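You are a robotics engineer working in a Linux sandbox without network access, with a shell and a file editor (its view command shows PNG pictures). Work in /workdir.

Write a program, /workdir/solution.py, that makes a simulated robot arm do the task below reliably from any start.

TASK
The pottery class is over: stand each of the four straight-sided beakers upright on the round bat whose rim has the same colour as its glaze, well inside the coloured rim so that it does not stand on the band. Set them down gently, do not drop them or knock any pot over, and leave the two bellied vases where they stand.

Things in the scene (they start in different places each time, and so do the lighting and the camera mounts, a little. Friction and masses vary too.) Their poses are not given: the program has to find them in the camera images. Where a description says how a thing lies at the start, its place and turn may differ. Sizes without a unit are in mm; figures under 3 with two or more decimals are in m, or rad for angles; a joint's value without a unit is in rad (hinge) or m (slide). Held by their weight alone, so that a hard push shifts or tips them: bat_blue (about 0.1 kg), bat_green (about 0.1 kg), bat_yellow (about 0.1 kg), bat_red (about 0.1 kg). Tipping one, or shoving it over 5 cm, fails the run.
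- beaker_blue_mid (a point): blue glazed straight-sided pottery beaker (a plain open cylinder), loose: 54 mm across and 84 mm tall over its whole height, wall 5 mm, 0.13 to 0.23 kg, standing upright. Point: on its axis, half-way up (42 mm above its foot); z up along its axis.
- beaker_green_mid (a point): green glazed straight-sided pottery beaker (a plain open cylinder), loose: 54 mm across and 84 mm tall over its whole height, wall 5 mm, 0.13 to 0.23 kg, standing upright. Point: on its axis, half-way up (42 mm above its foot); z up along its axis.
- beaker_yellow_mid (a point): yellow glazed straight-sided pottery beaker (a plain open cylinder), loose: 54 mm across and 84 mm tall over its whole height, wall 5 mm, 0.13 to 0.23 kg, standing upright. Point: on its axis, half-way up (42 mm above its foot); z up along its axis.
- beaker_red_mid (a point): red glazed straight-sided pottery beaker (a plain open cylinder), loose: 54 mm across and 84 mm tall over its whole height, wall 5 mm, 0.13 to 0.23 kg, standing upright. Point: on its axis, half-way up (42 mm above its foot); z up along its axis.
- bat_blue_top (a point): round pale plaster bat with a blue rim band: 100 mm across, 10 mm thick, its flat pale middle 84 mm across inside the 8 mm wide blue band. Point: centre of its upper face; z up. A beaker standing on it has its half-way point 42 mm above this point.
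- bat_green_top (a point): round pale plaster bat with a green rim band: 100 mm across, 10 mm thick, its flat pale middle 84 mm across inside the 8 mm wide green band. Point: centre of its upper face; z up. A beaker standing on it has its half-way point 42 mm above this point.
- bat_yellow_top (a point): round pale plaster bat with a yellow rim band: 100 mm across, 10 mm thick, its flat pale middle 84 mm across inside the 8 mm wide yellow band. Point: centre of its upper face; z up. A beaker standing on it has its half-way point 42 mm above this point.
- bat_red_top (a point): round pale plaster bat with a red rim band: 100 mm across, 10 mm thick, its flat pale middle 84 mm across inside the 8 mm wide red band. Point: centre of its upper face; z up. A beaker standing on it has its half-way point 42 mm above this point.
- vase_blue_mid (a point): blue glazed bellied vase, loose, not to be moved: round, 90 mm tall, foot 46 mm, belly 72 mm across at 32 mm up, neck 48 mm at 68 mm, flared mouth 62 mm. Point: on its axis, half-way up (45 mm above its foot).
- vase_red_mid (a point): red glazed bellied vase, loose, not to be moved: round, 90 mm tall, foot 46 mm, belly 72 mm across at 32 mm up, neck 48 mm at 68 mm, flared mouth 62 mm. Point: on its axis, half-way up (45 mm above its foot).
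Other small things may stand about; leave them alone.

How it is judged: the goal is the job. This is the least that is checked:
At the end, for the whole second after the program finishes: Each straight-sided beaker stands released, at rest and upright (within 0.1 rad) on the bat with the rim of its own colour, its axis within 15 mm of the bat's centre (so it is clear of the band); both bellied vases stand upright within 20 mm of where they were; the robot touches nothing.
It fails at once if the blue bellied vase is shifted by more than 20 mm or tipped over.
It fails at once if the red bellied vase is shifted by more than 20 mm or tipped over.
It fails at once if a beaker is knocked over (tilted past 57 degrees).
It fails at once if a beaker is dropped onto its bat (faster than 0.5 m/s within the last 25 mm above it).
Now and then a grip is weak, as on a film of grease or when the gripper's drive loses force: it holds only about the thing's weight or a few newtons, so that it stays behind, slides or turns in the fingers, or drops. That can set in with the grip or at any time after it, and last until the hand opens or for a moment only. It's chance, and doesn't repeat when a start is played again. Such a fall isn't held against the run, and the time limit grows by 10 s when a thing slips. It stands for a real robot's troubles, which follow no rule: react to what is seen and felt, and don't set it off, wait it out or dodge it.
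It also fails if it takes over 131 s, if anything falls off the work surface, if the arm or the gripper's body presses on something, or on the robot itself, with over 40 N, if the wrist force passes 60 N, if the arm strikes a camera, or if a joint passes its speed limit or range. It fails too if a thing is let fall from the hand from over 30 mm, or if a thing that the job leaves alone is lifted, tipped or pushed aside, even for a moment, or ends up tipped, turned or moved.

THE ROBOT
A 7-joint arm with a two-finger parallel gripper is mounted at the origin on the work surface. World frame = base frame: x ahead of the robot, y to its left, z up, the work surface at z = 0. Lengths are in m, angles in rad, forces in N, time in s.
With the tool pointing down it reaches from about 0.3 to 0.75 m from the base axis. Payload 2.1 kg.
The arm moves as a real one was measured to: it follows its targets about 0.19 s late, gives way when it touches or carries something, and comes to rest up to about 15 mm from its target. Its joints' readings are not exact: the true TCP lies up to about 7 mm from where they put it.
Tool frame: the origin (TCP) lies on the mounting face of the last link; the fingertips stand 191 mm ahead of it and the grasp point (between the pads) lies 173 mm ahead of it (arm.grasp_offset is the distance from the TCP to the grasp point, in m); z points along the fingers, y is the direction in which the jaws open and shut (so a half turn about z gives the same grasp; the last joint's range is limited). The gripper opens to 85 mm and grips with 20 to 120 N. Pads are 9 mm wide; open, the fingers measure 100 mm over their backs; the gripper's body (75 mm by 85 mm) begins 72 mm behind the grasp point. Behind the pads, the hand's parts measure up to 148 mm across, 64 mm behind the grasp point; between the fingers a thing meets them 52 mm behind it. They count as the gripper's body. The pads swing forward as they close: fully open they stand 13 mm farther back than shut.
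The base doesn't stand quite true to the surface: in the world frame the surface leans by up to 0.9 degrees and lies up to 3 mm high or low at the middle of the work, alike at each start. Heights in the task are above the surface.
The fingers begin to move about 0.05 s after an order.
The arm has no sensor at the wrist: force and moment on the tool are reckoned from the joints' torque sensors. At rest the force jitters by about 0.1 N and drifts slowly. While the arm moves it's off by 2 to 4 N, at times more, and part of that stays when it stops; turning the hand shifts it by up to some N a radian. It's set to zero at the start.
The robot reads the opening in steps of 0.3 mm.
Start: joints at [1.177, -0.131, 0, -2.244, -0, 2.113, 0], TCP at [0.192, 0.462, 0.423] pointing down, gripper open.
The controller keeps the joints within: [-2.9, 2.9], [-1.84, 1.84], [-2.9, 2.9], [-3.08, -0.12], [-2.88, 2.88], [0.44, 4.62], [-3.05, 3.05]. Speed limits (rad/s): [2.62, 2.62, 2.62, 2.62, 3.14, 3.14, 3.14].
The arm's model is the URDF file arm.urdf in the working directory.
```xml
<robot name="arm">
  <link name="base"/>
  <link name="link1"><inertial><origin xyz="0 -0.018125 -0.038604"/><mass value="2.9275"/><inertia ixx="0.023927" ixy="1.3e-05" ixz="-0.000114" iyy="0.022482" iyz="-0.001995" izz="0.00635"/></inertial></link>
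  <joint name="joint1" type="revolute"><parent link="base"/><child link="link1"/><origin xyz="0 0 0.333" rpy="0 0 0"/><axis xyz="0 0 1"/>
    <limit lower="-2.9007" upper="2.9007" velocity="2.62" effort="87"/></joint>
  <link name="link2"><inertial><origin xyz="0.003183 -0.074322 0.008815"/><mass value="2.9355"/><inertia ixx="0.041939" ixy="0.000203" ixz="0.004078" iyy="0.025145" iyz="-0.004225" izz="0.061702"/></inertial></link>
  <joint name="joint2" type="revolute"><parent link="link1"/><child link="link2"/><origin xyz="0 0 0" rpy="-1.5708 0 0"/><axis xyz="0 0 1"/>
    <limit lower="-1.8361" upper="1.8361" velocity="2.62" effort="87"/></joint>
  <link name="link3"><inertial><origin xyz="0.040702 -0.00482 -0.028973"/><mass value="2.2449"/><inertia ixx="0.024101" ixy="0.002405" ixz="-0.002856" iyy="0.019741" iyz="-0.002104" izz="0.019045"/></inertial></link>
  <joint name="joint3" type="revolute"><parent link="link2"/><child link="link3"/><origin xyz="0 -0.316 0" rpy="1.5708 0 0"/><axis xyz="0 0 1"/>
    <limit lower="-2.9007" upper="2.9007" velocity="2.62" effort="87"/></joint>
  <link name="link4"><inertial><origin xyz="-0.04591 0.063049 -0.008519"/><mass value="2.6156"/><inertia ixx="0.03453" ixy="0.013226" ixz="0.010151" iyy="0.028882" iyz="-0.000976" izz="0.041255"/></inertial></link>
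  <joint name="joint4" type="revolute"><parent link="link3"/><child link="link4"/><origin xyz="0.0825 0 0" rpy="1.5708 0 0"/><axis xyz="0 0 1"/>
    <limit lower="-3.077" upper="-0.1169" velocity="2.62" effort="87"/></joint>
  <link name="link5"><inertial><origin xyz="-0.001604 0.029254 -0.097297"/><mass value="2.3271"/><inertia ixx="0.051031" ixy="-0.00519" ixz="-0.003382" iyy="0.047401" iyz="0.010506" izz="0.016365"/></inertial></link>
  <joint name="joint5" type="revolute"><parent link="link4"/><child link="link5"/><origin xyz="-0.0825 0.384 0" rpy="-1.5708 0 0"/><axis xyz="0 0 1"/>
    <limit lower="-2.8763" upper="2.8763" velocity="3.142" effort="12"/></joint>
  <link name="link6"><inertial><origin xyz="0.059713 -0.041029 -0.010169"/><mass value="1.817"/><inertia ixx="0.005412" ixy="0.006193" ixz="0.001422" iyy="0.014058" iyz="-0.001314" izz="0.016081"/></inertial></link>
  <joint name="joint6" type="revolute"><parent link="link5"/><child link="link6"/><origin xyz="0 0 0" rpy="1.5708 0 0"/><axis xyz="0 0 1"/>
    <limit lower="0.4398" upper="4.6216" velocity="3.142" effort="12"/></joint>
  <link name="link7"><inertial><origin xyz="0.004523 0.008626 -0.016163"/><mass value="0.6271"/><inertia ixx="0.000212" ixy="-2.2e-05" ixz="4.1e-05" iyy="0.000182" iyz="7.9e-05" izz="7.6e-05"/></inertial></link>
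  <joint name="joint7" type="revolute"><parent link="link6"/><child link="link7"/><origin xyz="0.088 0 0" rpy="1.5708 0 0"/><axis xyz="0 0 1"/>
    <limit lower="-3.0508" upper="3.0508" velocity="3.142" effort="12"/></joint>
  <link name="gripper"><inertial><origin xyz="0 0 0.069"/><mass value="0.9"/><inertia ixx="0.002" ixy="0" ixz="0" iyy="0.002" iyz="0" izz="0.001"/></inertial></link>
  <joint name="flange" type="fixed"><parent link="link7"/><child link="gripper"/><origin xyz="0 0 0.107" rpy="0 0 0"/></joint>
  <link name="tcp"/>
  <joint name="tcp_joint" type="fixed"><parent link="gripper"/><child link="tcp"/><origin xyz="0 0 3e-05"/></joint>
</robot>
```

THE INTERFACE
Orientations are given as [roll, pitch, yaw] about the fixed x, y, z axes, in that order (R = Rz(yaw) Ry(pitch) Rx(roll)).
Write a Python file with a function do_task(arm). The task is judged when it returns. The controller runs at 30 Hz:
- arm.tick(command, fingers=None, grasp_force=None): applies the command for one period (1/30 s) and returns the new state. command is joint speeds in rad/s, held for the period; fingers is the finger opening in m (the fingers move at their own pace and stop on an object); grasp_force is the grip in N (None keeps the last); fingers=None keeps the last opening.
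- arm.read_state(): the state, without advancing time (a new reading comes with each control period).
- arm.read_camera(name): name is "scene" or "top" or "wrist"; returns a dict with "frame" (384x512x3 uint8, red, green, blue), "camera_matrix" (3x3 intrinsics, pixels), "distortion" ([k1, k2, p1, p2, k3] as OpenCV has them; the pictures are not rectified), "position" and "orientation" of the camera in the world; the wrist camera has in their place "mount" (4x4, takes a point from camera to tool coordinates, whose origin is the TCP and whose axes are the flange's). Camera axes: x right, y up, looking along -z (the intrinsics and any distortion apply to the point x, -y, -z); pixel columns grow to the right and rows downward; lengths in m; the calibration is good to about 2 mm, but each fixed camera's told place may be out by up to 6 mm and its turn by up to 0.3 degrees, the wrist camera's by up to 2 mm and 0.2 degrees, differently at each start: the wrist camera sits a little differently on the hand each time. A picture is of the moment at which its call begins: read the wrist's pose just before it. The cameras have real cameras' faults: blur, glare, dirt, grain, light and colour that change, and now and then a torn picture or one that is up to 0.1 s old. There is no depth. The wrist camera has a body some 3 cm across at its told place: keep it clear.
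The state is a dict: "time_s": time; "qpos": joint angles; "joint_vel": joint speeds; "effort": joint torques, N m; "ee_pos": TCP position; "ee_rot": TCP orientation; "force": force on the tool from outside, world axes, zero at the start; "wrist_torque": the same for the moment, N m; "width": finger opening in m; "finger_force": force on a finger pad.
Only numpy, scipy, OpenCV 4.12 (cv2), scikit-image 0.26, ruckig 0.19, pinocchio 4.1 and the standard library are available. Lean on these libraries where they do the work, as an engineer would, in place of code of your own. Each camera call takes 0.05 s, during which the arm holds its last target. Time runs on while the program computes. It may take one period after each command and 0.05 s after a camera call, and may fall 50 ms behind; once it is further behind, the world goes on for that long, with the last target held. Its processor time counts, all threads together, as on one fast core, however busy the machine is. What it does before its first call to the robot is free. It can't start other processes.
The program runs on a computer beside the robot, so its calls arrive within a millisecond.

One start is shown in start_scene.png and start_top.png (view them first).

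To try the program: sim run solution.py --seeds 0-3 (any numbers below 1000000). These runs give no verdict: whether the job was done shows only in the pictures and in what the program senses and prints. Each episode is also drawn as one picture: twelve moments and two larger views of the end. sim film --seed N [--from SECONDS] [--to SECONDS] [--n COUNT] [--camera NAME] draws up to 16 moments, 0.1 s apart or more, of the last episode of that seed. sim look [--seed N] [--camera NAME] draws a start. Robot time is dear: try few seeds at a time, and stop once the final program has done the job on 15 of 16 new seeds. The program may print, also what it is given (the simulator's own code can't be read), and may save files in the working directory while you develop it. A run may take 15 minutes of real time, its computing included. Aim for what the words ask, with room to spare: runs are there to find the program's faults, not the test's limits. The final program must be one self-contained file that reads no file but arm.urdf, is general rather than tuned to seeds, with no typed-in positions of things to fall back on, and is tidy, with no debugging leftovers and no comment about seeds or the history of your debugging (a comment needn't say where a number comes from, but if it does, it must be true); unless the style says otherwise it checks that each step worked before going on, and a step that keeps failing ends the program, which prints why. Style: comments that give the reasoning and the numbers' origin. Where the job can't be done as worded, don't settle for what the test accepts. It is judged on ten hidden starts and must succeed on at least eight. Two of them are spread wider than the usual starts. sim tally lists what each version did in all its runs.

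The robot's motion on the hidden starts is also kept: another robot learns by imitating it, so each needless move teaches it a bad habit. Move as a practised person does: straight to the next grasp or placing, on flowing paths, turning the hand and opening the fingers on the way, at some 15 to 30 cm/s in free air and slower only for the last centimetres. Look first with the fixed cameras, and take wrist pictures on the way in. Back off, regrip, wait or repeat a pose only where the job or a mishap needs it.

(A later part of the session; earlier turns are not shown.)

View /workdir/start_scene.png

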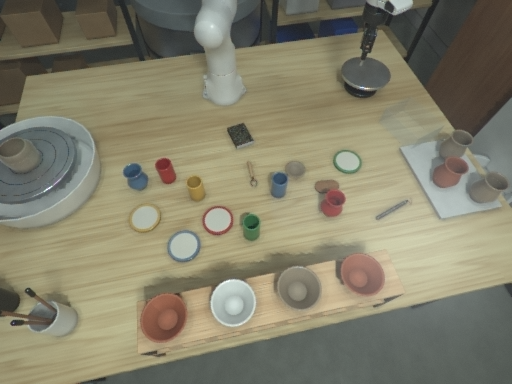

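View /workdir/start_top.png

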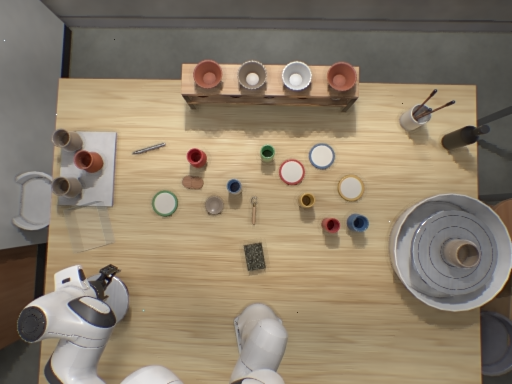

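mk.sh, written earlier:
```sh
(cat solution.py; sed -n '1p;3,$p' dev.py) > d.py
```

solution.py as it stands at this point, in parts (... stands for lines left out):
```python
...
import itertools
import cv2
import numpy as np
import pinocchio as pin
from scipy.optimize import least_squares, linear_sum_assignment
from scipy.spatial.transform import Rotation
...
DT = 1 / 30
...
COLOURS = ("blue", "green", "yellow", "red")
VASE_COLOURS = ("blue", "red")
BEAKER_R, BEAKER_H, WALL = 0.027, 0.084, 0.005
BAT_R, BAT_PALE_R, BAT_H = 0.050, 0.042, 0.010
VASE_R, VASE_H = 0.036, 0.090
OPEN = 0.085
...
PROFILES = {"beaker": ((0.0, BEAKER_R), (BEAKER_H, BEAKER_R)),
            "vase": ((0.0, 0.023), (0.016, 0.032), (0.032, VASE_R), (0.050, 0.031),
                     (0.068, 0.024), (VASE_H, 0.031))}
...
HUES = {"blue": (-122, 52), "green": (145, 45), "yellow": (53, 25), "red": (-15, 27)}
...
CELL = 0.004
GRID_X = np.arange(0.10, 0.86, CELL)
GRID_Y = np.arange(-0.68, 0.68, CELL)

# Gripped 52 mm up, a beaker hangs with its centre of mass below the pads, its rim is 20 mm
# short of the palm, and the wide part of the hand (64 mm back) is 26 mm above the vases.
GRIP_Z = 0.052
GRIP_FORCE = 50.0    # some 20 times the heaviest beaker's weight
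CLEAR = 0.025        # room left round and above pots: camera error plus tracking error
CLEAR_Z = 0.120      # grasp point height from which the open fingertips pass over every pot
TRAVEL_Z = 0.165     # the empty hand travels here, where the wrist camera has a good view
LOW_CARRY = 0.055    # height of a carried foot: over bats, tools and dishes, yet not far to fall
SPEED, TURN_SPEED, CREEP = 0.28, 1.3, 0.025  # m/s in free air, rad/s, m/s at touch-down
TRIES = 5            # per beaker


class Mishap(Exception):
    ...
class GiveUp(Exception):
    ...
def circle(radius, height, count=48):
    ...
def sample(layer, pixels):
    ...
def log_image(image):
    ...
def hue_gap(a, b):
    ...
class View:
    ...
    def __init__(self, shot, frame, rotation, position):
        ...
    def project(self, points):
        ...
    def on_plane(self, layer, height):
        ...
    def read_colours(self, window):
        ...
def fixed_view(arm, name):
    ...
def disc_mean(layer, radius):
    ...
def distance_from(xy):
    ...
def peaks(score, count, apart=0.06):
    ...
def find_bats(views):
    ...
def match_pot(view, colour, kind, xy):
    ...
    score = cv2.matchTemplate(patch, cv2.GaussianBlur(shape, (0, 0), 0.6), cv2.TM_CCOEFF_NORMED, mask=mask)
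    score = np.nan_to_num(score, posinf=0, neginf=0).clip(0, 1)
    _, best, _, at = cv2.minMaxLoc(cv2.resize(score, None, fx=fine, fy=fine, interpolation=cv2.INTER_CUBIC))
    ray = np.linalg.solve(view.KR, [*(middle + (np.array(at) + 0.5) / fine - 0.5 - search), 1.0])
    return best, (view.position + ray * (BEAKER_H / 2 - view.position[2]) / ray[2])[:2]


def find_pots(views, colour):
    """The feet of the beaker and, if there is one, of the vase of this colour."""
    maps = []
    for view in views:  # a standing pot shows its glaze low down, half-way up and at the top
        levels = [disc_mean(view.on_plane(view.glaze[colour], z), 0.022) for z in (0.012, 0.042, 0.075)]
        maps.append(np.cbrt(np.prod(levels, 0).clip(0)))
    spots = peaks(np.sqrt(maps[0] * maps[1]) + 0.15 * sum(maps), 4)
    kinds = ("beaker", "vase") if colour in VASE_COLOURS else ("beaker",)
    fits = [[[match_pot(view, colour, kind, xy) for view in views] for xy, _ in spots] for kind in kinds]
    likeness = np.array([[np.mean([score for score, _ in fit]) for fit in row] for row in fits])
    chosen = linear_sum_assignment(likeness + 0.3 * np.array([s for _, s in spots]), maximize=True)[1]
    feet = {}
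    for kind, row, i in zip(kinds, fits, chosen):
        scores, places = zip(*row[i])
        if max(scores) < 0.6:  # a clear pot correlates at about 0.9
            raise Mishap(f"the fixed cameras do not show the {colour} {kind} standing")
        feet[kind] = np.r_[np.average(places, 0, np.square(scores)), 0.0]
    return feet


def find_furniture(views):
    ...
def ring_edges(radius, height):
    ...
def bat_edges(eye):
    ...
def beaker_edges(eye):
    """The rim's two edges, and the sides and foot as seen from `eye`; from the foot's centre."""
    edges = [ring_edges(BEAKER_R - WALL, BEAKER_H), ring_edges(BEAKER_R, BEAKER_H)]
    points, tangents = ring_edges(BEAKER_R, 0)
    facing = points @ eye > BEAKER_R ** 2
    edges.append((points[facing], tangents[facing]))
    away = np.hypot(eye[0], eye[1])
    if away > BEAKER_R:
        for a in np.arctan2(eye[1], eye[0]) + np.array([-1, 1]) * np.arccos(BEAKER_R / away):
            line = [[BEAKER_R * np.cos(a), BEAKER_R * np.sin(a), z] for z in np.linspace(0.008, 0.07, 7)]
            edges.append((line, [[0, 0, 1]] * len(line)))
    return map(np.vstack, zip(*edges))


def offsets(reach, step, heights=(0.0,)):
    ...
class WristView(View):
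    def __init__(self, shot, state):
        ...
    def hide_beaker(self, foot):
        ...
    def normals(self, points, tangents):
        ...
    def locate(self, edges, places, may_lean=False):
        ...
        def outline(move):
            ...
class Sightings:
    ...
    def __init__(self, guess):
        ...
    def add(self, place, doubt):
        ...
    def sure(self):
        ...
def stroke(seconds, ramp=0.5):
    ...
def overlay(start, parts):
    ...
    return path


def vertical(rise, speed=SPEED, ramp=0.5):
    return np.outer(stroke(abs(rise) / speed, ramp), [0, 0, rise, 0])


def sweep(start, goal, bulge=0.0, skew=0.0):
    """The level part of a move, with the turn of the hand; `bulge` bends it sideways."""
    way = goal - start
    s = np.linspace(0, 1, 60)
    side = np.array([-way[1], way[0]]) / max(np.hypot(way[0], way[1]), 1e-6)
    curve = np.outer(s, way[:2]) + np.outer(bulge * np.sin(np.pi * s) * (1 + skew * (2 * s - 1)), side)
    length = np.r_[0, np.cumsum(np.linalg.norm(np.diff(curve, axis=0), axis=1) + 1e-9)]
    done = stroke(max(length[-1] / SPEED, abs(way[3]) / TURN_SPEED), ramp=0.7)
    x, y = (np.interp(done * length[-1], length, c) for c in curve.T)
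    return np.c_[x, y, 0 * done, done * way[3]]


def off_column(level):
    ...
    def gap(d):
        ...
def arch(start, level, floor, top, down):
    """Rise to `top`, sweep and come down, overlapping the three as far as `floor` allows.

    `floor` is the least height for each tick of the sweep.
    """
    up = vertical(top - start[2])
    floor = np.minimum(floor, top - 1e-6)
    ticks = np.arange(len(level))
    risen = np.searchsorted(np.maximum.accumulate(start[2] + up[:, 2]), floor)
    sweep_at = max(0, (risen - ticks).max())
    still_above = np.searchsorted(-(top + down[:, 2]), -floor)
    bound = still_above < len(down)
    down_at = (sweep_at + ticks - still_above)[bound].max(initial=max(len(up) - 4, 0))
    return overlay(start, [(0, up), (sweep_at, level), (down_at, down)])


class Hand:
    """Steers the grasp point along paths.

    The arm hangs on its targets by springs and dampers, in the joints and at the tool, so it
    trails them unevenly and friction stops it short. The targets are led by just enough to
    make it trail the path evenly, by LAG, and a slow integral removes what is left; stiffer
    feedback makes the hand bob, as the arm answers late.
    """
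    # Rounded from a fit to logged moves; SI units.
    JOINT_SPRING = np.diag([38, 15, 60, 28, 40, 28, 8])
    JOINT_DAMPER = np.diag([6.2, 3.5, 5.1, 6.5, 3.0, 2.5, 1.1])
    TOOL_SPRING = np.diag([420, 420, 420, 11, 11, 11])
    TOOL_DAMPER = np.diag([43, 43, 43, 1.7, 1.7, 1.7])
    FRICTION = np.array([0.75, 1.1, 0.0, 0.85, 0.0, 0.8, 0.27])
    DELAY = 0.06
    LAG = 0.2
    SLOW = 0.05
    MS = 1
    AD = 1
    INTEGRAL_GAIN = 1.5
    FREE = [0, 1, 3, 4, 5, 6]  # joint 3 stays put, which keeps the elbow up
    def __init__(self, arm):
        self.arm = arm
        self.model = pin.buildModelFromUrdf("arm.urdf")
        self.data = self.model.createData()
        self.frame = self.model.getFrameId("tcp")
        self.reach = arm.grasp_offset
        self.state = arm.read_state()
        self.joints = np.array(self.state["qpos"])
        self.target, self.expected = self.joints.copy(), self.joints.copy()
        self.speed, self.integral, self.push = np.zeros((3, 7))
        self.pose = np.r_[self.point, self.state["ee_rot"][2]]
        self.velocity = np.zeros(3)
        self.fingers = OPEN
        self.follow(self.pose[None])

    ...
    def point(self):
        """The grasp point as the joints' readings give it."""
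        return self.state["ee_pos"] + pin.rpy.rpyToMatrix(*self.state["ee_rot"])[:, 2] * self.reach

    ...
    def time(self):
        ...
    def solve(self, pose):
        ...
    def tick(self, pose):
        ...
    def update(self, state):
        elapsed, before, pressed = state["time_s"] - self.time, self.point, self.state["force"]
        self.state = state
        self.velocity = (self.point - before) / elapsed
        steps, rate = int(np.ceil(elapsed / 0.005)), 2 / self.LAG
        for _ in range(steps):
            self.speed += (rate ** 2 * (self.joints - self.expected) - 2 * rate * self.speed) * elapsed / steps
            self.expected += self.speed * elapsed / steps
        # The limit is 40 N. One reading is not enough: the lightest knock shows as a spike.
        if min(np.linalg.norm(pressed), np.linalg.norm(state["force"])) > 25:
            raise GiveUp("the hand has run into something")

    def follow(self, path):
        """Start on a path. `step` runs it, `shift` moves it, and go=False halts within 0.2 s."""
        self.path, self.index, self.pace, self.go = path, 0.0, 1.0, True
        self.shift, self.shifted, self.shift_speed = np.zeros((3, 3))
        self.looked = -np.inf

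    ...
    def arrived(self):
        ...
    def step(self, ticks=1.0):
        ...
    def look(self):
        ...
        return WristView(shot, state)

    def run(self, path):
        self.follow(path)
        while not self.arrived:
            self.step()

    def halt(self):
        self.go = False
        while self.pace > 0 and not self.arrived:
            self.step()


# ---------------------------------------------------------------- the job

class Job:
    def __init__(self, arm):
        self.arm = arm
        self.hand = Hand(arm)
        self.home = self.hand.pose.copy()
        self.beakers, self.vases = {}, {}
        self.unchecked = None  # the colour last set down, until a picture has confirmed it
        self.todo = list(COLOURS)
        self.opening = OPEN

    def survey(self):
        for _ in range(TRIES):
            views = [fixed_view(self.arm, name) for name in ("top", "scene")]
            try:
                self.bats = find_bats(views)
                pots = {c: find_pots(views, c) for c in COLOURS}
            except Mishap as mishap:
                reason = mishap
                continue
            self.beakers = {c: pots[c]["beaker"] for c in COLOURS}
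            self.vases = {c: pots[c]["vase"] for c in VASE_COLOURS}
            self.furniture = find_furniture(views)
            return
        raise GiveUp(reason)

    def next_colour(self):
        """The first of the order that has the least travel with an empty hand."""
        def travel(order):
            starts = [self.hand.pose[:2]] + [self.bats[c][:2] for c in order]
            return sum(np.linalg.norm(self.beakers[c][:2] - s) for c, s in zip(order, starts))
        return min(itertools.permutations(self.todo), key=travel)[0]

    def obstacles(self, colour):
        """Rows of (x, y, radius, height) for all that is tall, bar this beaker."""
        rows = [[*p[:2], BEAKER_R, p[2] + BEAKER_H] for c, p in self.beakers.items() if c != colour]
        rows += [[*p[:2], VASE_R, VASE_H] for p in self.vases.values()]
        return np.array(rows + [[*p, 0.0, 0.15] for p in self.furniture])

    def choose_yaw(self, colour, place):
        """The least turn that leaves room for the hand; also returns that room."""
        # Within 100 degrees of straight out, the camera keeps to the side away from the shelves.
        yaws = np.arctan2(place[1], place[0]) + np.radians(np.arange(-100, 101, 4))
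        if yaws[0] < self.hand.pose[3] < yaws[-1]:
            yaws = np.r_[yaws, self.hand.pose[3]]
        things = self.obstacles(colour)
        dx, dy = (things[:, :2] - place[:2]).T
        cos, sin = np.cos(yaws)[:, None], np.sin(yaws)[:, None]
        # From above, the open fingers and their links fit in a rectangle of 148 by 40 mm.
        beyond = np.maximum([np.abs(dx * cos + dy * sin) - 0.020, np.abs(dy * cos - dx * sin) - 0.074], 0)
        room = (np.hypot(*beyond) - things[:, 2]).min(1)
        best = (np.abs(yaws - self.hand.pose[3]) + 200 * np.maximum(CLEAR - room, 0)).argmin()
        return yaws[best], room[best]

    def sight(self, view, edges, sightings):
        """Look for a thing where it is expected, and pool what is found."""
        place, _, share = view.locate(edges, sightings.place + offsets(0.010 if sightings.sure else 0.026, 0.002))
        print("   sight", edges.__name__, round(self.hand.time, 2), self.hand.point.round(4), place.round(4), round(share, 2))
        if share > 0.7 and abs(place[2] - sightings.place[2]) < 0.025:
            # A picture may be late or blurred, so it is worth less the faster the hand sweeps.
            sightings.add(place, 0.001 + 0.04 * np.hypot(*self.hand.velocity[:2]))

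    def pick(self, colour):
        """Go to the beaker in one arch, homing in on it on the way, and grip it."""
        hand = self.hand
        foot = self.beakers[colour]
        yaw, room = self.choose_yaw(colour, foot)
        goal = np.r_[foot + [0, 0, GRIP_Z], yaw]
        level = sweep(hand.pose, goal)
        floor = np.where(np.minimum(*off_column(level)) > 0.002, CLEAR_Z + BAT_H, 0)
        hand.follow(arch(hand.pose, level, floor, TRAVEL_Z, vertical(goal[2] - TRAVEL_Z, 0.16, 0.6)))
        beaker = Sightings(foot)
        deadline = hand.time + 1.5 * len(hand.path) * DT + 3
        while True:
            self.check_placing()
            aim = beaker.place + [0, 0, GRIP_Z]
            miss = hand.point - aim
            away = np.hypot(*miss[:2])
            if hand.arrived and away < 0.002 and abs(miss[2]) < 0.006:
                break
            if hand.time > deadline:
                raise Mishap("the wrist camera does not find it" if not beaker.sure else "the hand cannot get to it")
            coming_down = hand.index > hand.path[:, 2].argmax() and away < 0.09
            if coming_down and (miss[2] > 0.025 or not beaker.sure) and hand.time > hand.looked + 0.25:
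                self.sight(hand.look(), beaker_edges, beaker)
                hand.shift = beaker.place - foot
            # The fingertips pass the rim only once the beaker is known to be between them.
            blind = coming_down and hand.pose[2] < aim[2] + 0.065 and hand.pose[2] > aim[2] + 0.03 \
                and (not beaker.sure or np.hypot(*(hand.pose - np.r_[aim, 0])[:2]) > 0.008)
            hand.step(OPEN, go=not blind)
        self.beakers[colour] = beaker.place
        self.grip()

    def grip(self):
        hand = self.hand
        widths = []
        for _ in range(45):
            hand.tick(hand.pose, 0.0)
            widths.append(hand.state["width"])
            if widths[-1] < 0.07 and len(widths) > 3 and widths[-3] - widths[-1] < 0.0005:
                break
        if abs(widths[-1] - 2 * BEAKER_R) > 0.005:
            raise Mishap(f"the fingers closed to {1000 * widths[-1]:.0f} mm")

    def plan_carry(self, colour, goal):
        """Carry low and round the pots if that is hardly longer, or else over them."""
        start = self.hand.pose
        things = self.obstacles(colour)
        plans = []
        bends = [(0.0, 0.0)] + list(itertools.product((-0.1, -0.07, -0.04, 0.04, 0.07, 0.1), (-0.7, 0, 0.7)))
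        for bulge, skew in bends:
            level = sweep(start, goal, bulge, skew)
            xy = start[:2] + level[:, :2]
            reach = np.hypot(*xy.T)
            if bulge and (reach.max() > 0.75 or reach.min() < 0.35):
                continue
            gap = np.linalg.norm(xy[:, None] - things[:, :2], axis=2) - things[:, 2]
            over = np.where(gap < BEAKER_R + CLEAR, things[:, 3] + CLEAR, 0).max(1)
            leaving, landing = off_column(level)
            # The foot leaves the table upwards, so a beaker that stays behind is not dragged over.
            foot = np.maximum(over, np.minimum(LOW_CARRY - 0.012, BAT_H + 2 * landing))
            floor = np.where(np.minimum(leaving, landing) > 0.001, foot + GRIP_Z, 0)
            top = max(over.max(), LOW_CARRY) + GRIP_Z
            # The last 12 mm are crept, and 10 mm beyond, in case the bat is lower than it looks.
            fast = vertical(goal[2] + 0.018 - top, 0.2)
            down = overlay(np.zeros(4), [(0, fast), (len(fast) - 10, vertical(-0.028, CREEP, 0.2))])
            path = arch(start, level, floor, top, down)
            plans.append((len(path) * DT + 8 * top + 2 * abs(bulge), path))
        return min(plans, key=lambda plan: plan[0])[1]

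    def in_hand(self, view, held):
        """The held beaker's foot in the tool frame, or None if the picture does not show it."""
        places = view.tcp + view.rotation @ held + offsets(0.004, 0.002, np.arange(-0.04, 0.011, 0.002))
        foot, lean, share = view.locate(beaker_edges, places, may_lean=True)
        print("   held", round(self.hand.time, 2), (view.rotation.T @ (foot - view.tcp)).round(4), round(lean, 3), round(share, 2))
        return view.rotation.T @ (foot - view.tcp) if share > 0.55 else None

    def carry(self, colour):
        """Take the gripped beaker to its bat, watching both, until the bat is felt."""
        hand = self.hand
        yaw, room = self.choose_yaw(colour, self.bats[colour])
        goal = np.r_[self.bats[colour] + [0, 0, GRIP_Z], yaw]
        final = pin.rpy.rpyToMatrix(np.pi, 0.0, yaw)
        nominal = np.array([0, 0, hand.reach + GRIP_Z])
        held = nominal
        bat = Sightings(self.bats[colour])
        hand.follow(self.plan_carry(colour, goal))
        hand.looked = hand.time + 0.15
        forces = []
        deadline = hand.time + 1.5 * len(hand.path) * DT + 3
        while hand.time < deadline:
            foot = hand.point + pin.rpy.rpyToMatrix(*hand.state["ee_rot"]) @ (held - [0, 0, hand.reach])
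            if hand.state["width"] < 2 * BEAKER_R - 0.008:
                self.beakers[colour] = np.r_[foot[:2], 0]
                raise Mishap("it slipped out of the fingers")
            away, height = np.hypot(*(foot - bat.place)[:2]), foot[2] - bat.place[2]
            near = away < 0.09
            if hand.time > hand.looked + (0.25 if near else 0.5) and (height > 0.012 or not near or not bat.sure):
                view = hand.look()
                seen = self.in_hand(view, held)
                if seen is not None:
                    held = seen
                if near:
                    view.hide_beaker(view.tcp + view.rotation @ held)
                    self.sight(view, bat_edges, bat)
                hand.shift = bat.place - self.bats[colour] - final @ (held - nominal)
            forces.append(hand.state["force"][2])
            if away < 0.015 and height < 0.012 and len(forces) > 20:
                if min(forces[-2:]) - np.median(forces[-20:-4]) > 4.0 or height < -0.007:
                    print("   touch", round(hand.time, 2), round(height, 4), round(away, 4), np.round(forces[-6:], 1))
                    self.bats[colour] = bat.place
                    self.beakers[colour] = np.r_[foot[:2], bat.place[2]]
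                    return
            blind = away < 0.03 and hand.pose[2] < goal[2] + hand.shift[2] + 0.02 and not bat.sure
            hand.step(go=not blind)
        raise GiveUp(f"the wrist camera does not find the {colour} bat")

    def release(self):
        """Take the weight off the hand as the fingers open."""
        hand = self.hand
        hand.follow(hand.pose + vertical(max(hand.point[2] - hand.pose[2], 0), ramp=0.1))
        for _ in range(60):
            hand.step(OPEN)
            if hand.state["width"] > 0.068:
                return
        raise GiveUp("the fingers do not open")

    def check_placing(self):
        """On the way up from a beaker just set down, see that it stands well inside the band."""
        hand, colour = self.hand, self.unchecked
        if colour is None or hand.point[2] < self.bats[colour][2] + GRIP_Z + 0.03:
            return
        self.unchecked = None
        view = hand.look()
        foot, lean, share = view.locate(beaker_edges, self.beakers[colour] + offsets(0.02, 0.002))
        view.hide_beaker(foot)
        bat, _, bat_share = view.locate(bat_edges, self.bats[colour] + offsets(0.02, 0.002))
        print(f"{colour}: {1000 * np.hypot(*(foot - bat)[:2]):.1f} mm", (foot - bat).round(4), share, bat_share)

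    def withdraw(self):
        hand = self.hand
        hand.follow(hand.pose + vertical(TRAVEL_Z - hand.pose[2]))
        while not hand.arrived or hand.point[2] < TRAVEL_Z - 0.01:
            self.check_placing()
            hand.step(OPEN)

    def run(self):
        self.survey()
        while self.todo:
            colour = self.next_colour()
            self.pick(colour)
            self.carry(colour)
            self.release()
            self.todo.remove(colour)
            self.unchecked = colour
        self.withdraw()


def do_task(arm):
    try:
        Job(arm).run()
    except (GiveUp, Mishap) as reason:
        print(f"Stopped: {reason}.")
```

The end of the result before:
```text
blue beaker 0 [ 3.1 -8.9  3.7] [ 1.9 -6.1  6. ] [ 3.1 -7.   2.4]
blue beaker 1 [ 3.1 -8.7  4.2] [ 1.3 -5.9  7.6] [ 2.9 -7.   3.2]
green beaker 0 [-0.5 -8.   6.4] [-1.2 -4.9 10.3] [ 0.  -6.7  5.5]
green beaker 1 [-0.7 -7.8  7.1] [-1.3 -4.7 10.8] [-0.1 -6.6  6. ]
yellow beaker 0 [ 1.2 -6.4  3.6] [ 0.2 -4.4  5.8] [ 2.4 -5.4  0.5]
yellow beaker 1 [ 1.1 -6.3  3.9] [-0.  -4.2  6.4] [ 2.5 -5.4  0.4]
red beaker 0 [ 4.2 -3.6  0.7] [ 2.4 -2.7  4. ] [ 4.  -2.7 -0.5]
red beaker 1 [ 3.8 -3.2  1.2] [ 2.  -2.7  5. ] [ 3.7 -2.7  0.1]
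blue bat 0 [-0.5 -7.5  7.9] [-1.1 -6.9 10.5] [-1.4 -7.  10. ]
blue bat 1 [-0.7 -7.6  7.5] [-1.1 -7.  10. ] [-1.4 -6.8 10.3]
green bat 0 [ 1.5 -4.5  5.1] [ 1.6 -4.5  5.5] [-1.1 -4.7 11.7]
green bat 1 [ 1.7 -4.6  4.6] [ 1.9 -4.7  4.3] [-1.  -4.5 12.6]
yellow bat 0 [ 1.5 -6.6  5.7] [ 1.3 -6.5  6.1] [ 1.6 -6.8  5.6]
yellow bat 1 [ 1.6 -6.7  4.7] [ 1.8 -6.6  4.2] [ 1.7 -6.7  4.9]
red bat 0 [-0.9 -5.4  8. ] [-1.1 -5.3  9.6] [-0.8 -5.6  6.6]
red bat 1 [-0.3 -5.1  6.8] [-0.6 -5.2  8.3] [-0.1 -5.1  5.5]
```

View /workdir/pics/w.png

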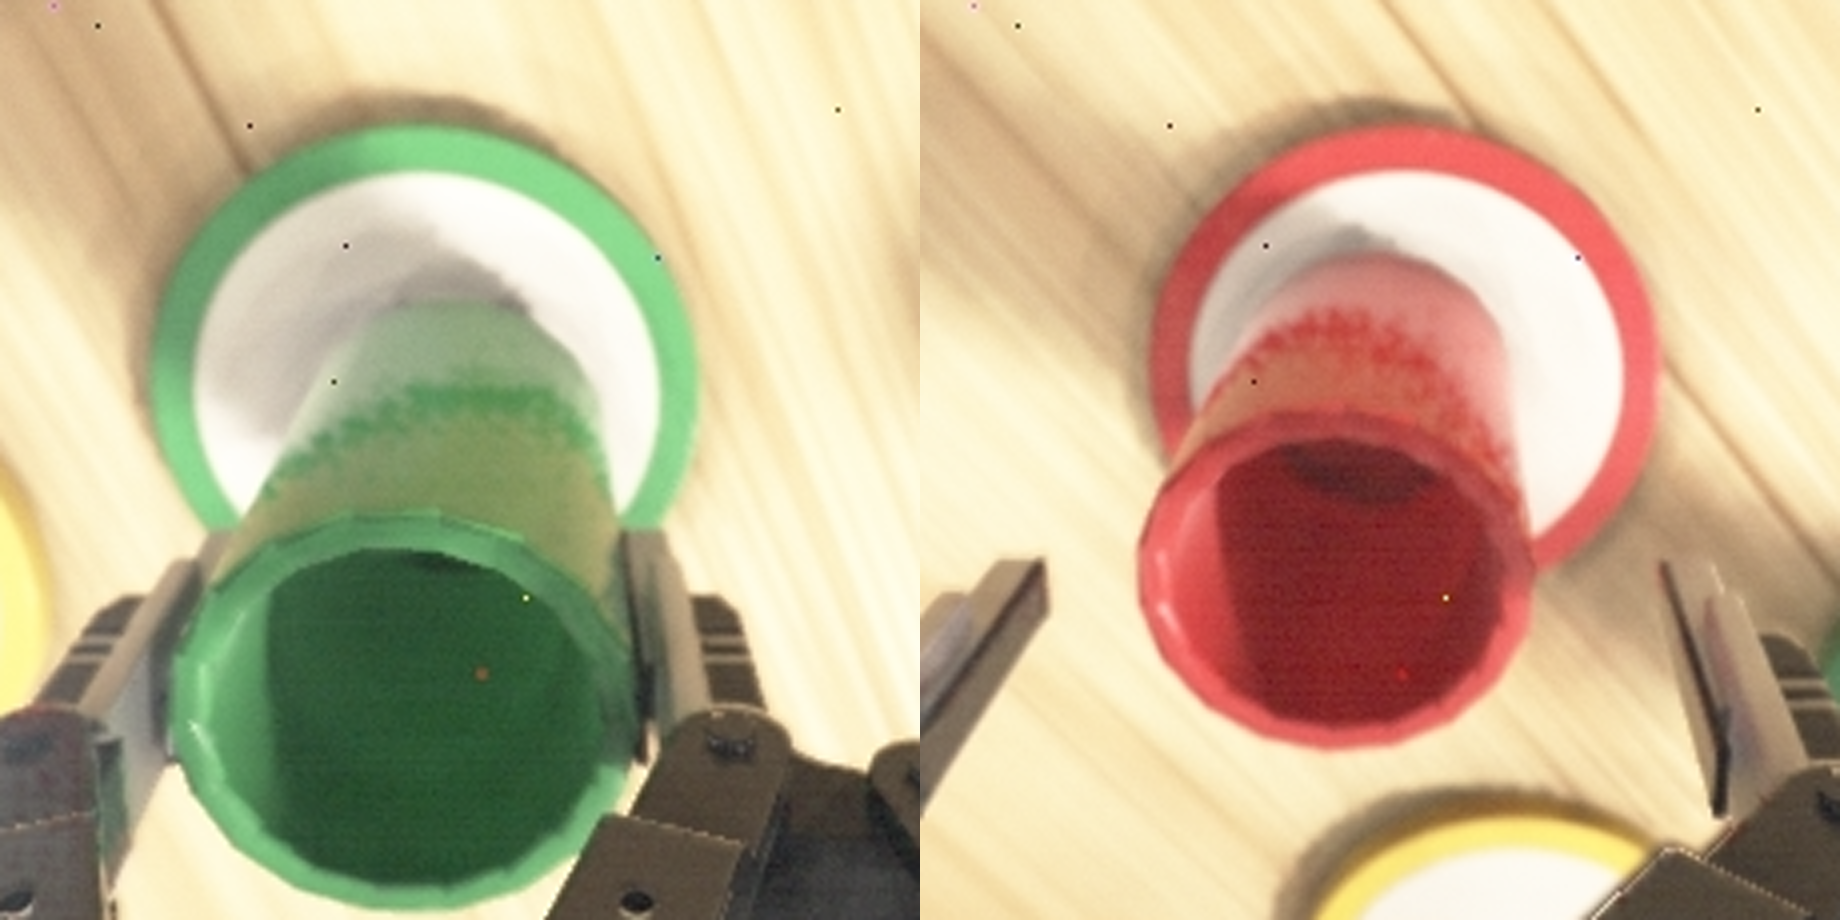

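```bash
cd /workdir; python3 - <<'E'
s=open('solution.py').read()
s=s.replace("    DELAY = 0.06\n    LAG = 0.2\n    SLOW = 0.05\n    MS = 1\n    AD = 1\n    INTEGRAL_GAIN = 1.5\n","    DELAY = 0.055\n    LAG = 0.24\n    INTEGRAL_GAIN = 2.5\n").replace("self.MS * ","").replace("self.AD * ","").replace("self.SLOW","0.05")
s=s.replace('''    edges = [ring_edges(BEAKER_R - WALL, BEAKER_H), ring_edges(BEAKER_R, BEAKER_H)]
    points, tangents = ring_edges(BEAKER_R, 0)
    facing = points @ eye > BEAKER_R ** 2
''','''    r = BEAKER_R - 0.0004  # the wall is faceted: the jaws measure it about 53 mm across
    edges = [ring_edges(BEAKER_R - WALL, BEAKER_H), ring_edges(r, BEAKER_H)]
    points, tangents = ring_edges(r, 0)
    facing = points @ eye > r ** 2
''').replace("if away > BEAKER_R:","if away > r:").replace("np.arccos(BEAKER_R / away)","np.arccos(r / away)").replace("[[BEAKER_R * np.cos(a), BEAKER_R * np.sin(a), z]","[[r * np.cos(a), r * np.sin(a), z]")
s=s.replace('''def find_pots(views, colour):
    """The feet of the beaker and, if there is one, of the vase of this colour."""
    maps = []
    for view in views:  # a standing pot shows its glaze low down, half-way up and at the top
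        levels = [disc_mean(view.on_plane(view.glaze[colour], z), 0.022) for z in (0.012, 0.042, 0.075)]
        maps.append(np.cbrt(np.prod(levels, 0).clip(0)))
''','''def pot_map(view, colour):
    """Where a pot may stand: it would show its glaze low down, half-way up and at the top."""
    levels = [disc_mean(view.on_plane(view.glaze[colour], z), 0.022) for z in (0.012, 0.042, 0.075)]
    return np.cbrt(np.prod(levels, 0).clip(0))


def find_pots(views, colour):
    """The feet of the beaker and, if there is one, of the vase of this colour."""
    maps = [pot_map(view, colour) for view in views]
''')
a=s.index('class Job:')
s=s[:a]+'''class Job:
    def __init__(self, arm):
        self.arm = arm
        self.hand = Hand(arm)
        self.home = self.hand.pose.copy()
        self.todo = list(COLOURS)
        self.lost = set()      # beakers that are not known to stand where they were left
        self.handled = set()   # beakers that have been in the hand
        self.unchecked = None  # the beaker last set down, until a picture has confirmed it
        self.survey()

    def survey(self):
        for _ in range(TRIES):
            views = [fixed_view(self.arm, name) for name in ("top", "scene")]
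            try:
                self.bats = find_bats(views)
                pots = {c: find_pots(views, c) for c in COLOURS}
            except Mishap as mishap:
                reason = mishap
                continue
            self.beakers = {c: pots[c]["beaker"] for c in COLOURS}
            self.vases = {c: pots[c]["vase"] for c in VASE_COLOURS}
            self.furniture = find_furniture(views)
            return
        raise GiveUp(reason)

    # ---- planning

    def next_colour(self):
        """A lost beaker, or else the first of the order with the least empty-handed travel."""
        def travel(order):
            starts = [self.hand.pose[:2]] + [self.bats[c][:2] for c in order]
            return sum(np.linalg.norm(self.beakers[c][:2] - s) for c, s in zip(order, starts))
        return min(itertools.permutations(sorted(self.lost) or self.todo), key=travel)[0]

    def obstacles(self, colour):
        """Rows of (x, y, radius, height) for all that is tall, bar this beaker."""
        rows = [[*p[:2], BEAKER_R, p[2] + BEAKER_H] for c, p in self.beakers.items() if c != colour]
        rows += [[*p[:2], VASE_R, VASE_H] for p in self.vases.values()]
        return np.array(rows + [[*p, 0.0, FURNITURE_H] for p in self.furniture])

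    def choose_yaw(self, colour, place):
        """The least turn of the hand that leaves it room at this place."""
        # Within 100 degrees of straight out, the camera keeps to the side away from the shelves.
        yaws = np.arctan2(place[1], place[0]) + np.radians(np.arange(-100, 101, 4))
        if yaws[0] < self.hand.pose[3] < yaws[-1]:
            yaws = np.r_[yaws, self.hand.pose[3]]
        things = self.obstacles(colour)
        dx, dy = (things[:, :2] - place[:2]).T
        cos, sin = np.cos(yaws)[:, None], np.sin(yaws)[:, None]
        # From above, the open fingers and their links fit in a rectangle of 148 by 40 mm.
        beyond = np.maximum([np.abs(dx * cos + dy * sin) - 0.020, np.abs(dy * cos - dx * sin) - 0.074], 0)
        room = (np.hypot(*beyond) - things[:, 2]).min(1)
        return yaws[(np.abs(yaws - self.hand.pose[3]) + 200 * np.maximum(CLEAR - room, 0)).argmin()]

    def plan_reach(self, goal):
        """The empty hand's path: straight if it is already over the goal, else one arch."""
        start = self.hand.pose
        level = sweep(start, goal)
        if off_column(level)[0][-1] < 0.008:
            return start + np.outer(stroke(abs(goal[2] - start[2]) / 0.16, 0.6), goal - start)
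        # From higher up, the hand sinks to travelling height along the way.
        top = max(TRAVEL_Z, min(start[2], goal[2]))
        floor = np.where(np.minimum(*off_column(level)) > 0.002, CLEAR_Z, 0)
        return arch(start, level, floor, top, vertical(goal[2] - top, 0.16, 0.6))

    def plan_carry(self, colour, goal):
        """Carry low and round the pots if that is hardly longer, or else over them."""
        start = self.hand.pose
        things = self.obstacles(colour)
        plans = []
        bends = itertools.product((-0.1, -0.07, -0.04, 0.04, 0.07, 0.1), (-0.7, 0.0, 0.7))
        for bulge, skew in [(0.0, 0.0), *bends]:
            level = sweep(start, goal, bulge, skew)
            xy = start[:2] + level[:, :2]
            reach = np.hypot(*xy.T)
            if bulge and (reach.max() > 0.75 or reach.min() < 0.35
                          or abs(bulge) > 0.25 * np.hypot(*level[-1, :2])):
                continue
            gap = np.linalg.norm(xy[:, None] - things[:, :2], axis=2) - things[:, 2]
            over = np.where(gap < BEAKER_R + CLEAR, things[:, 3] + CLEAR, 0).max(1)
            leaving, landing = off_column(level)
            # The lift is straight up, so that a beaker that stays behind is not dragged over.
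            foot = np.maximum(over, np.minimum(LOW_CARRY - 0.008, BAT_H + 0.02 + landing))
            floor = np.where(np.minimum(leaving, landing) > 0.001, foot + GRIP_Z, 0)
            top = max(over.max(), LOW_CARRY) + GRIP_Z
            path = arch(start, level, floor, top, touch_down(goal[2] - top))
            plans.append((len(path) * DT + 8 * top + 2 * abs(bulge), path))
        return min(plans, key=lambda plan: plan[0])[1]

    # ---- looking

    def sight(self, view, edges, sightings):
        """Look for a thing where it is expected, and pool what is found."""
        reach = 0.012 if sightings.sure else 0.026
        place, _, share = view.locate(edges, sightings.place + offsets(reach, 0.002))
        print("   sight", edges.__name__, round(self.hand.time, 2), (1000*self.hand.point).round(), (1000*place).round(1), round(share, 2))
        if share > GOOD_FIT and abs(place[2] - sightings.place[2]) < 0.025:
            # A picture may be late or blurred, so it is worth less the faster the hand sweeps.
            sightings.add(place, 0.001 + 0.04 * np.hypot(*self.hand.velocity[:2]))

    def in_hand(self, view, held):
        """The held beaker's foot in the tool frame; it may have slid down or turned."""
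        places = view.tcp + view.rotation @ held + offsets(0.004, 0.002, np.arange(-0.04, 0.011, 0.002))
        foot, lean, share = view.locate(beaker_edges, places, may_lean=True)
        print("   held", round(self.hand.time, 2), (1000*view.rotation.T @ (foot - view.tcp)).round(1), round(lean, 3), round(share, 2))
        # The fingers crowd the rim, so less of it shows than of a beaker standing free.
        return view.rotation.T @ (foot - view.tcp) if share > GOOD_FIT - 0.15 else held

    def stands_on_bat(self, view, colour):
        """Whether the picture shows the beaker upright and well inside its bat's band."""
        foot, lean, share = view.locate(beaker_edges, self.beakers[colour] + offsets(0.02, 0.002), may_lean=True)
        view.hide_beaker(foot)
        bat, _, bat_share = view.locate(bat_edges, self.bats[colour] + offsets(0.02, 0.002))
        off = np.hypot(*(foot - bat)[:2])
        print("   check", colour, (1000*(foot - bat)).round(1), round(lean, 3), round(share, 2), round(bat_share, 2))
        if min(share, bat_share) < GOOD_FIT or lean > 0.1 or off > WELL_INSIDE:
            return False
        print(f"The {colour} beaker stands {1000 * off:.1f} mm from the centre of its bat.")
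        return True

    def check_placing(self):
        """On the way up from a beaker just set down, see that all is well with it."""
        hand, colour = self.hand, self.unchecked
        if colour is None or hand.point[2] < self.release_z + 0.015 or hand.time < hand.looked + 0.15:
            return
        self.checks += 1
        if self.stands_on_bat(hand.look(), colour):
            self.unchecked = None
        elif self.checks == 3:
            self.unchecked = None
            self.todo.append(colour)
            self.lost.add(colour)

    def search(self, colour):
        """Find a lost beaker from above where it was last; returns whether it is on its bat."""
        hand = self.hand
        for attempt in range(2):
            last = self.beakers[colour]
            hand.run(self.plan_reach(np.r_[last[:2], TRAVEL_Z + 0.03, self.choose_yaw(colour, last)]))
            for _ in range(3):
                hand.wait(0.3)
                view = hand.look()
                view.read_colours(window=300)
                chance = pot_map(view, colour)
                if colour in self.vases:
                    chance[distance_from(self.vases[colour]) < VASE_R + 0.015] = 0
                for xy, _ in peaks(chance, 2):
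                    foot, _, share = view.locate(beaker_edges, np.r_[xy, BAT_H / 2] + offsets(0.026, 0.002))
                    print("   search", (1000*foot).round(1), round(share, 2))
                    if share > GOOD_FIT and not self.is_other_pot(colour, foot):
                        self.beakers[colour] = foot
                        self.lost.remove(colour)
                        return self.stands_on_bat(view, colour)
            if attempt == 0:  # it has gone farther: get out of the fixed cameras' way
                hand.run(self.plan_reach(self.home))
                hand.wait(0.3)
                views = [fixed_view(self.arm, name) for name in ("top", "scene")]
                self.beakers[colour] = find_pots(views, colour)["beaker"]
        raise GiveUp(f"the {colour} beaker is not standing anywhere in sight")

    def is_other_pot(self, colour, foot):
        return np.linalg.norm(self.obstacles(colour)[:, :2] - foot[:2], axis=1).min() < BEAKER_R

    # ---- handling

    def pick(self, colour):
        """Go to the beaker, homing in on it on the way, and grip it."""
        hand = self.hand
        foot = self.beakers[colour]
        hand.fingers = OPEN
        hand.follow(self.plan_reach(np.r_[foot + [0, 0, GRIP_Z], self.choose_yaw(colour, foot)]))
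        beaker = Sightings(foot)
        deadline = hand.time + len(hand.path) * DT + 3
        while True:
            self.check_placing()
            aim = beaker.place + [0, 0, GRIP_Z]
            away, above = np.hypot(*(hand.point - aim)[:2]), hand.point[2] - aim[2]
            if hand.arrived and beaker.sure and away < 0.002 and abs(above) < 0.006:
                break
            if hand.time > deadline:
                self.doubt(colour, seen=bool(beaker.places))
            near = away < 0.09 and hand.index >= hand.path[:, 2].argmax() - 10 and self.unchecked is None
            if near and (above > 0.02 or not beaker.sure) and hand.time > hand.looked + 0.25:
                self.sight(hand.look(), beaker_edges, beaker)
                hand.shift = beaker.place - foot
            # The fingertips pass the rim only once the beaker is known to be between them.
            at_rim = near and 0.04 < hand.pose[2] - aim[2] < 0.06
            hand.go = not at_rim or (bool(beaker.places) and np.hypot(*(hand.pose[:2] - aim[:2])) < 0.008)
            hand.step()
        self.beakers[colour] = beaker.place
        self.grip(colour)

    def doubt(self, colour, seen):
        """The approach has failed. If no beaker was seen, the pot may have been the vase."""
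        if not seen and colour in self.vases and colour not in self.handled:
            self.beakers[colour], self.vases[colour] = self.vases[colour], self.beakers[colour]
            raise Mishap("the wrist camera shows no beaker there")
        self.lost.add(colour)
        raise Mishap("the hand could not home in on it")

    def grip(self, colour):
        hand = self.hand
        hand.fingers = 0.0
        self.handled.add(colour)
        widths = []
        for _ in range(45):
            hand.step()
            widths.append(hand.state["width"])
            if widths[-1] < 0.07 and len(widths) > 2 and widths[-2] - widths[-1] < 0.0005:
                break
        if abs(widths[-1] - 2 * BEAKER_R) > 0.005:
            self.release()
            self.lost.add(colour)
            raise Mishap(f"the fingers closed to {1000 * widths[-1]:.0f} mm")

    def carry(self, colour):
        """Take the gripped beaker to its bat, watching both, until the bat is felt."""
        hand = self.hand
        origin = self.beakers[colour]
        goal = np.r_[self.bats[colour] + [0, 0, GRIP_Z], self.choose_yaw(colour, self.bats[colour])]
        final = pin.rpy.rpyToMatrix(np.pi, 0.0, goal[3])
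        nominal = np.array([0, 0, hand.reach + GRIP_Z])
        held = gripped = np.array([0, 0, hand.reach + hand.point[2] - origin[2]])
        bat = Sightings(self.bats[colour])
        hand.follow(self.plan_carry(colour, goal))
        deadline = hand.time + len(hand.path) * DT + 4
        while hand.time < deadline:
            foot = hand.to_world(held)
            if hand.state["width"] < 2 * BEAKER_R - 0.006:
                hand.halt()
                self.beakers[colour] = np.r_[foot[:2], 0]
                self.lost.add(colour)
                raise Mishap("it slipped out of the fingers")
            away, height = np.hypot(*(foot - bat.place)[:2]), foot[2] - bat.place[2]
            if away < 0.015 and bat.places and hand.has_landed(height):
                print("   touch", round(hand.time, 2), round(1000*height, 1), round(1000*away, 1), np.round(hand.lifts[-6:], 1))
                self.bats[colour], self.beakers[colour] = bat.place, np.r_[foot[:2], bat.place[2]]
                return
            near = away < 0.09
            lifted = hand.looked > -np.inf or hand.point[2] > origin[2] + GRIP_Z + 0.010
            if lifted and hand.time > hand.looked + (0.25 if near else 0.45) \\
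                    and (height > 0.010 or away > 0.015 or not bat.sure):
                view = hand.look()
                held = self.in_hand(view, held)
                if held[2] > gripped[2] + 0.009 and np.hypot(*(hand.pose - origin.tolist().__add__([0]))[:2]) < 0.02:
                    self.put_back(colour, held)
                    raise Mishap("it slid in the fingers as it was lifted")
                if near:
                    view.hide_beaker(view.tcp + view.rotation @ held)
                    self.sight(view, bat_edges, bat)
                hand.shift = bat.place - self.bats[colour] - final @ (held - nominal)
            # The last 2 cm are left until the bat has been seen and the beaker is over its centre.
            low = away < 0.03 and hand.pose[2] < goal[2] + hand.shift[2] + 0.015
            hand.go = not low or (bat.sure and away < 0.005) or height < 0.004
            hand.step()
        raise GiveUp(f"the {colour} beaker could not be brought down on its bat")

    def put_back(self, colour, held):
        """Set a sliding beaker down again where it came from, for a fresh grip."""
        hand = self.hand
        origin = self.beakers[colour]
        hand.halt()
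        way = np.r_[origin[:2] - hand.pose[:2], 0, 0]
        fall = origin[2] + held[2] - hand.reach - hand.pose[2]
        hand.follow(overlay(hand.pose, [(0, np.outer(stroke(0, 0.3), way)), (0, touch_down(fall))]))
        deadline = hand.time + len(hand.path) * DT + 1
        while hand.time < deadline and not hand.has_landed(hand.to_world(held)[2] - origin[2]):
            hand.step()
        self.release()

    def release(self):
        """Open the fingers, and meanwhile stop pressing down."""
        hand = self.hand
        hand.fingers = OPEN
        self.release_z = hand.point[2]
        hand.follow(hand.pose + vertical(max(self.release_z - hand.pose[2], 0), ramp=0.1))
        for _ in range(60):
            hand.step()
            if hand.state["width"] > 0.066:
                return
        raise GiveUp("the fingers do not open")

    def withdraw(self):
        hand = self.hand
        hand.follow(hand.pose + vertical(TRAVEL_Z - hand.pose[2]))
        while self.unchecked or hand.point[2] < TRAVEL_Z - 0.012:
            self.check_placing()
            hand.step()

    def run(self):
        tries = dict.fromkeys(COLOURS, 0)
        while self.todo:
            colour = self.next_colour()
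            tries[colour] += 1
            if tries[colour] > TRIES:
                raise GiveUp(f"the {colour} beaker is not on its bat after {TRIES} tries")
            try:
                self.hand.fingers = OPEN
                if colour not in self.lost or not self.search(colour):
                    self.pick(colour)
                    self.carry(colour)
                    self.release()
                    self.unchecked, self.checks = colour, 0
                self.todo.remove(colour)
            except Mishap as mishap:
                print(f"The {colour} beaker, at {self.hand.time:.1f} s: {mishap}.")
            if not self.todo:
                self.withdraw()
        print("All four beakers stand on their bats.")


def do_task(arm):
    try:
        Job(arm).run()
    except GiveUp as reason:
        print(f"Stopped: {reason}.")
'''
s=s.replace("(hand.pose - origin.tolist().__add__([0]))[:2]","(hand.pose[:2] - origin[:2])")
s=s.replace('''CLEAR_Z = 0.120 ''','''CLEAR_Z = 0.125 ''')
s=s.replace('''TRIES = 5 ''','''FURNITURE_H = 0.15   # the two cameras' views of the wheel's rim coincide a little below this
GOOD_FIT = 0.7       # share of an outline on edges: about 0.9 if right, 0.55 for a vase as a beaker
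WELL_INSIDE = 0.009  # the foot reaches the band at 15 mm off centre
TRIES = 5 ''')
s=s.replace('''def sweep(''','''def touch_down(rise):
    """Down briskly, creeping the last centimetre, and 10 mm on in case the surface is lower."""
    brisk = vertical(min(rise + 0.014, 0), 0.2)
    creep = vertical(min(rise - 0.010 - brisk[-1, 2], 0), CREEP, 0.2)
    return overlay(np.zeros(4), [(0, brisk), (len(brisk) - 10 if brisk[-1, 2] else 0, creep)])


def sweep(''')
s=s.replace('''        return self.state["ee_pos"] + pin.rpy.rpyToMatrix(*self.state["ee_rot"])[:, 2] * self.reach
''','''        return self.to_world([0, 0, self.reach])

    def to_world(self, in_tool):
        return self.state["ee_pos"] + pin.rpy.rpyToMatrix(*self.state["ee_rot"]) @ in_tool
''')
s=s.replace('''        self.fingers = OPEN
        self.follow''','''        self.lifts = [0.0] * 20  # the latest readings of the upward force
        self.fingers = OPEN
        self.follow''')
s=s.replace('''        self.velocity = (self.point - before) / elapsed
''','''        self.velocity = (self.point - before) / elapsed
        self.lifts = self.lifts[1:] + [state["force"][2]]
''')
s=s.replace('''    def follow(self, path):''','''    def has_landed(self, height):
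        """Whether a load thought to be this high above its surface has come to stand on it.

        The force is off by some N while moving, so a rise counts, and a small one only if
        the hand is being held back too. A load in a weak grip gives no rise at all.
        """
        rise = np.array(self.lifts[-2:]) - np.median(self.lifts[:-4])
        held_back = self.velocity[2] > -CREEP / 2
        return rise.min() > 8 or height < -0.007 \\
            or (height < 0.007 and held_back and (rise.min() > 2.5 or rise.max() > 8))

    def follow(self, path):''')
s=s.replace('''    def halt(self):''','''    def wait(self, seconds):
        for _ in range(round(seconds / DT)):
            self.step()

    def halt(self):''')
open('solution.py','w').write(s)
E
sh mk.sh; sim run d.py --seeds 0
```

```text
seed 0: ran (26.92 s, 0.17 s of it while the program computed)
  peaks (forces smoothed over 0.04 s; joint_speed as a share of its limit): {'wrist_N': 12.7, 'joint_speed': 0.44}
  printed:
       sight beaker_edges 1.52 [315. 384. 161.] [368.4 351.    1.3] 0.95
       sight beaker_edges 1.83 [356. 358. 122.] [365.5 350.5   3.2] 0.92
       sight beaker_edges 2.15 [367. 353.  77.] [364.4 350.9   4.1] 0.95
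       held 3.83 [  0.3   1.3 225.1] 0.014 0.88
       held 4.35 [  0.8   1.3 224.5] 0.012 0.77
       held 4.87 [  1.    1.  224.3] 0.008 0.79
       held 5.38 [  0.5   1.2 224.3] 0.01 0.85
       held 5.9 [  1.2   0.8 224.4] 0.009 0.86
       held 6.22 [  0.9   1.  224.3] 0.009 0.82
       sight bat_edges 6.22 [ 550. -177.   87.] [ 559.  -194.6   18.8] 0.97
       held 6.53 [1.000e-01 1.400e+00 2.246e+02] 0.012 0.86
       sight bat_edges 6.53 [ 555. -190.   72.] [ 558.5 -193.7   19.3] 0.95
       touch 6.93 -1.5 0.7 [-3.3 -2.8 -3.6 -2.7  0.9  2.2]
       check green [ 0.9 -0.5 -4.6] 0.026 0.91 0.89
    The green beaker stands 1.1 mm from the centre of its bat.
       sight beaker_edges 8.67 [ 381. -330.  158.] [ 344.5 -361.6    9.7] 0.88
       sight beaker_edges 8.98 [ 347. -354.  124.] [ 345.5 -360.3    9.7] 0.8
       sight beaker_edges 9.3 [ 346. -359.   81.] [ 346.  -359.1    9.5] 0.82
       held 10.38 [  0.    0.8 227.3] 0.016 0.88
       held 10.9 [  0.5   1.  227.4] 0.011 0.88
       held 11.38 [  0.6   1.  227.5] 0.015 0.92
       sight bat_edges 11.38 [ 553. -350.  109.] [ 615.1 -344.5   12.7] 0.9
       held 11.7 [  0.7  -0.8 227.2] 0.01 0.8
       sight bat_edges 11.7 [ 601. -346.   87.] [ 612.2 -346.1   19.3] 0.9
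       touch 12.53 1.1 1.0 [ 0.4 -2.  -2.4 -1.4 11.5 -1.5]
       check red [ 3.  -0.2 -4.8] 0.02 0.9 0.94
    The red beaker stands 3.1 mm from the centre of its bat.
       sight beaker_edges 14.43 [ 451. -136.  161.] [417.1 -97.9   3.6] 0.84
       sight beaker_edges 14.75 [ 420. -103.  121.] [418.6 -97.9   8.5] 0.84
       sight beaker_edges 15.07 [418. -99.  76.] [418.6 -96.2   9. ] 0.87
       held 16.18 [  0.6   1.5 227.2] 0.019 0.85
       held 16.7 [  0.9   1.5 227.5] 0.016 0.87
       held 17.22 [  1.1   0.9 227.4] 0.015 0.85
       held 17.53 [  0.8   1.3 227.2] 0.021 0.82
       sight bat_edges 17.53 [ 676. -192.   98.] [ 695.3 -214.7   17.4] 0.98
       held 17.85 [2.000e-01 1.200e+00 2.268e+02] 0.017 0.87
       sight bat_edges 17.85 [ 688. -207.   76.] [ 690.7 -209.6   19.4] 0.98
       held 18.17 [  0.5   1.3 227.2] 0.018 0.85
       sight bat_edges 18.17 [ 691. -211.   78.] [ 690.5 -209.7   19.2] 0.95
       touch 18.7 -0.4 0.8 [ 0.3 -1.3 -2.7 -3.2  9.4 -1.7]
       check yellow [ 0.4 -1.  -2.6] 0.03 0.88 1.0
    The yellow beaker stands 1.1 mm from the centre of its bat.
       sight beaker_edges 21.07 [609. 182. 159.] [603.2 225.2  -2.8] 0.88
       sight beaker_edges 21.38 [602. 220. 117.] [603.3 225.5   3.2] 0.94
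       sight beaker_edges 21.7 [604. 224.  74.] [602.9 225.9   4.5] 0.91
       held 22.75 [ -1.6   1.9 227.1] 0.023 0.85
       held 23.23 [ -1.2   1.7 226.9] 0.02 0.87
       held 23.55 [ -1.5   1.6 226.8] 0.018 0.84
       sight bat_edges 23.55 [671. 125.  89.] [682.3 109.1  16.5] 0.98
       held 23.87 [ -1.6   2.1 227. ] 0.025 0.85
       sight bat_edges 23.87 [679. 116.  74.] [682.2 108.9  16.3] 0.92
       touch 24.67 -1.4 0.9 [-2.3 -1.5  2.  -0.4 -0.7  8.3]
       check blue [ 1.5 -0.4 -4.5] 0.027 0.84 0.97
    The blue beaker stands 1.5 mm from the centre of its bat.
    All four beakers stand on their bats.
    log data/r_16757531.pkl
seed 0 drawn, picture: /workdir/pics/film_23_0.png
1 run
```

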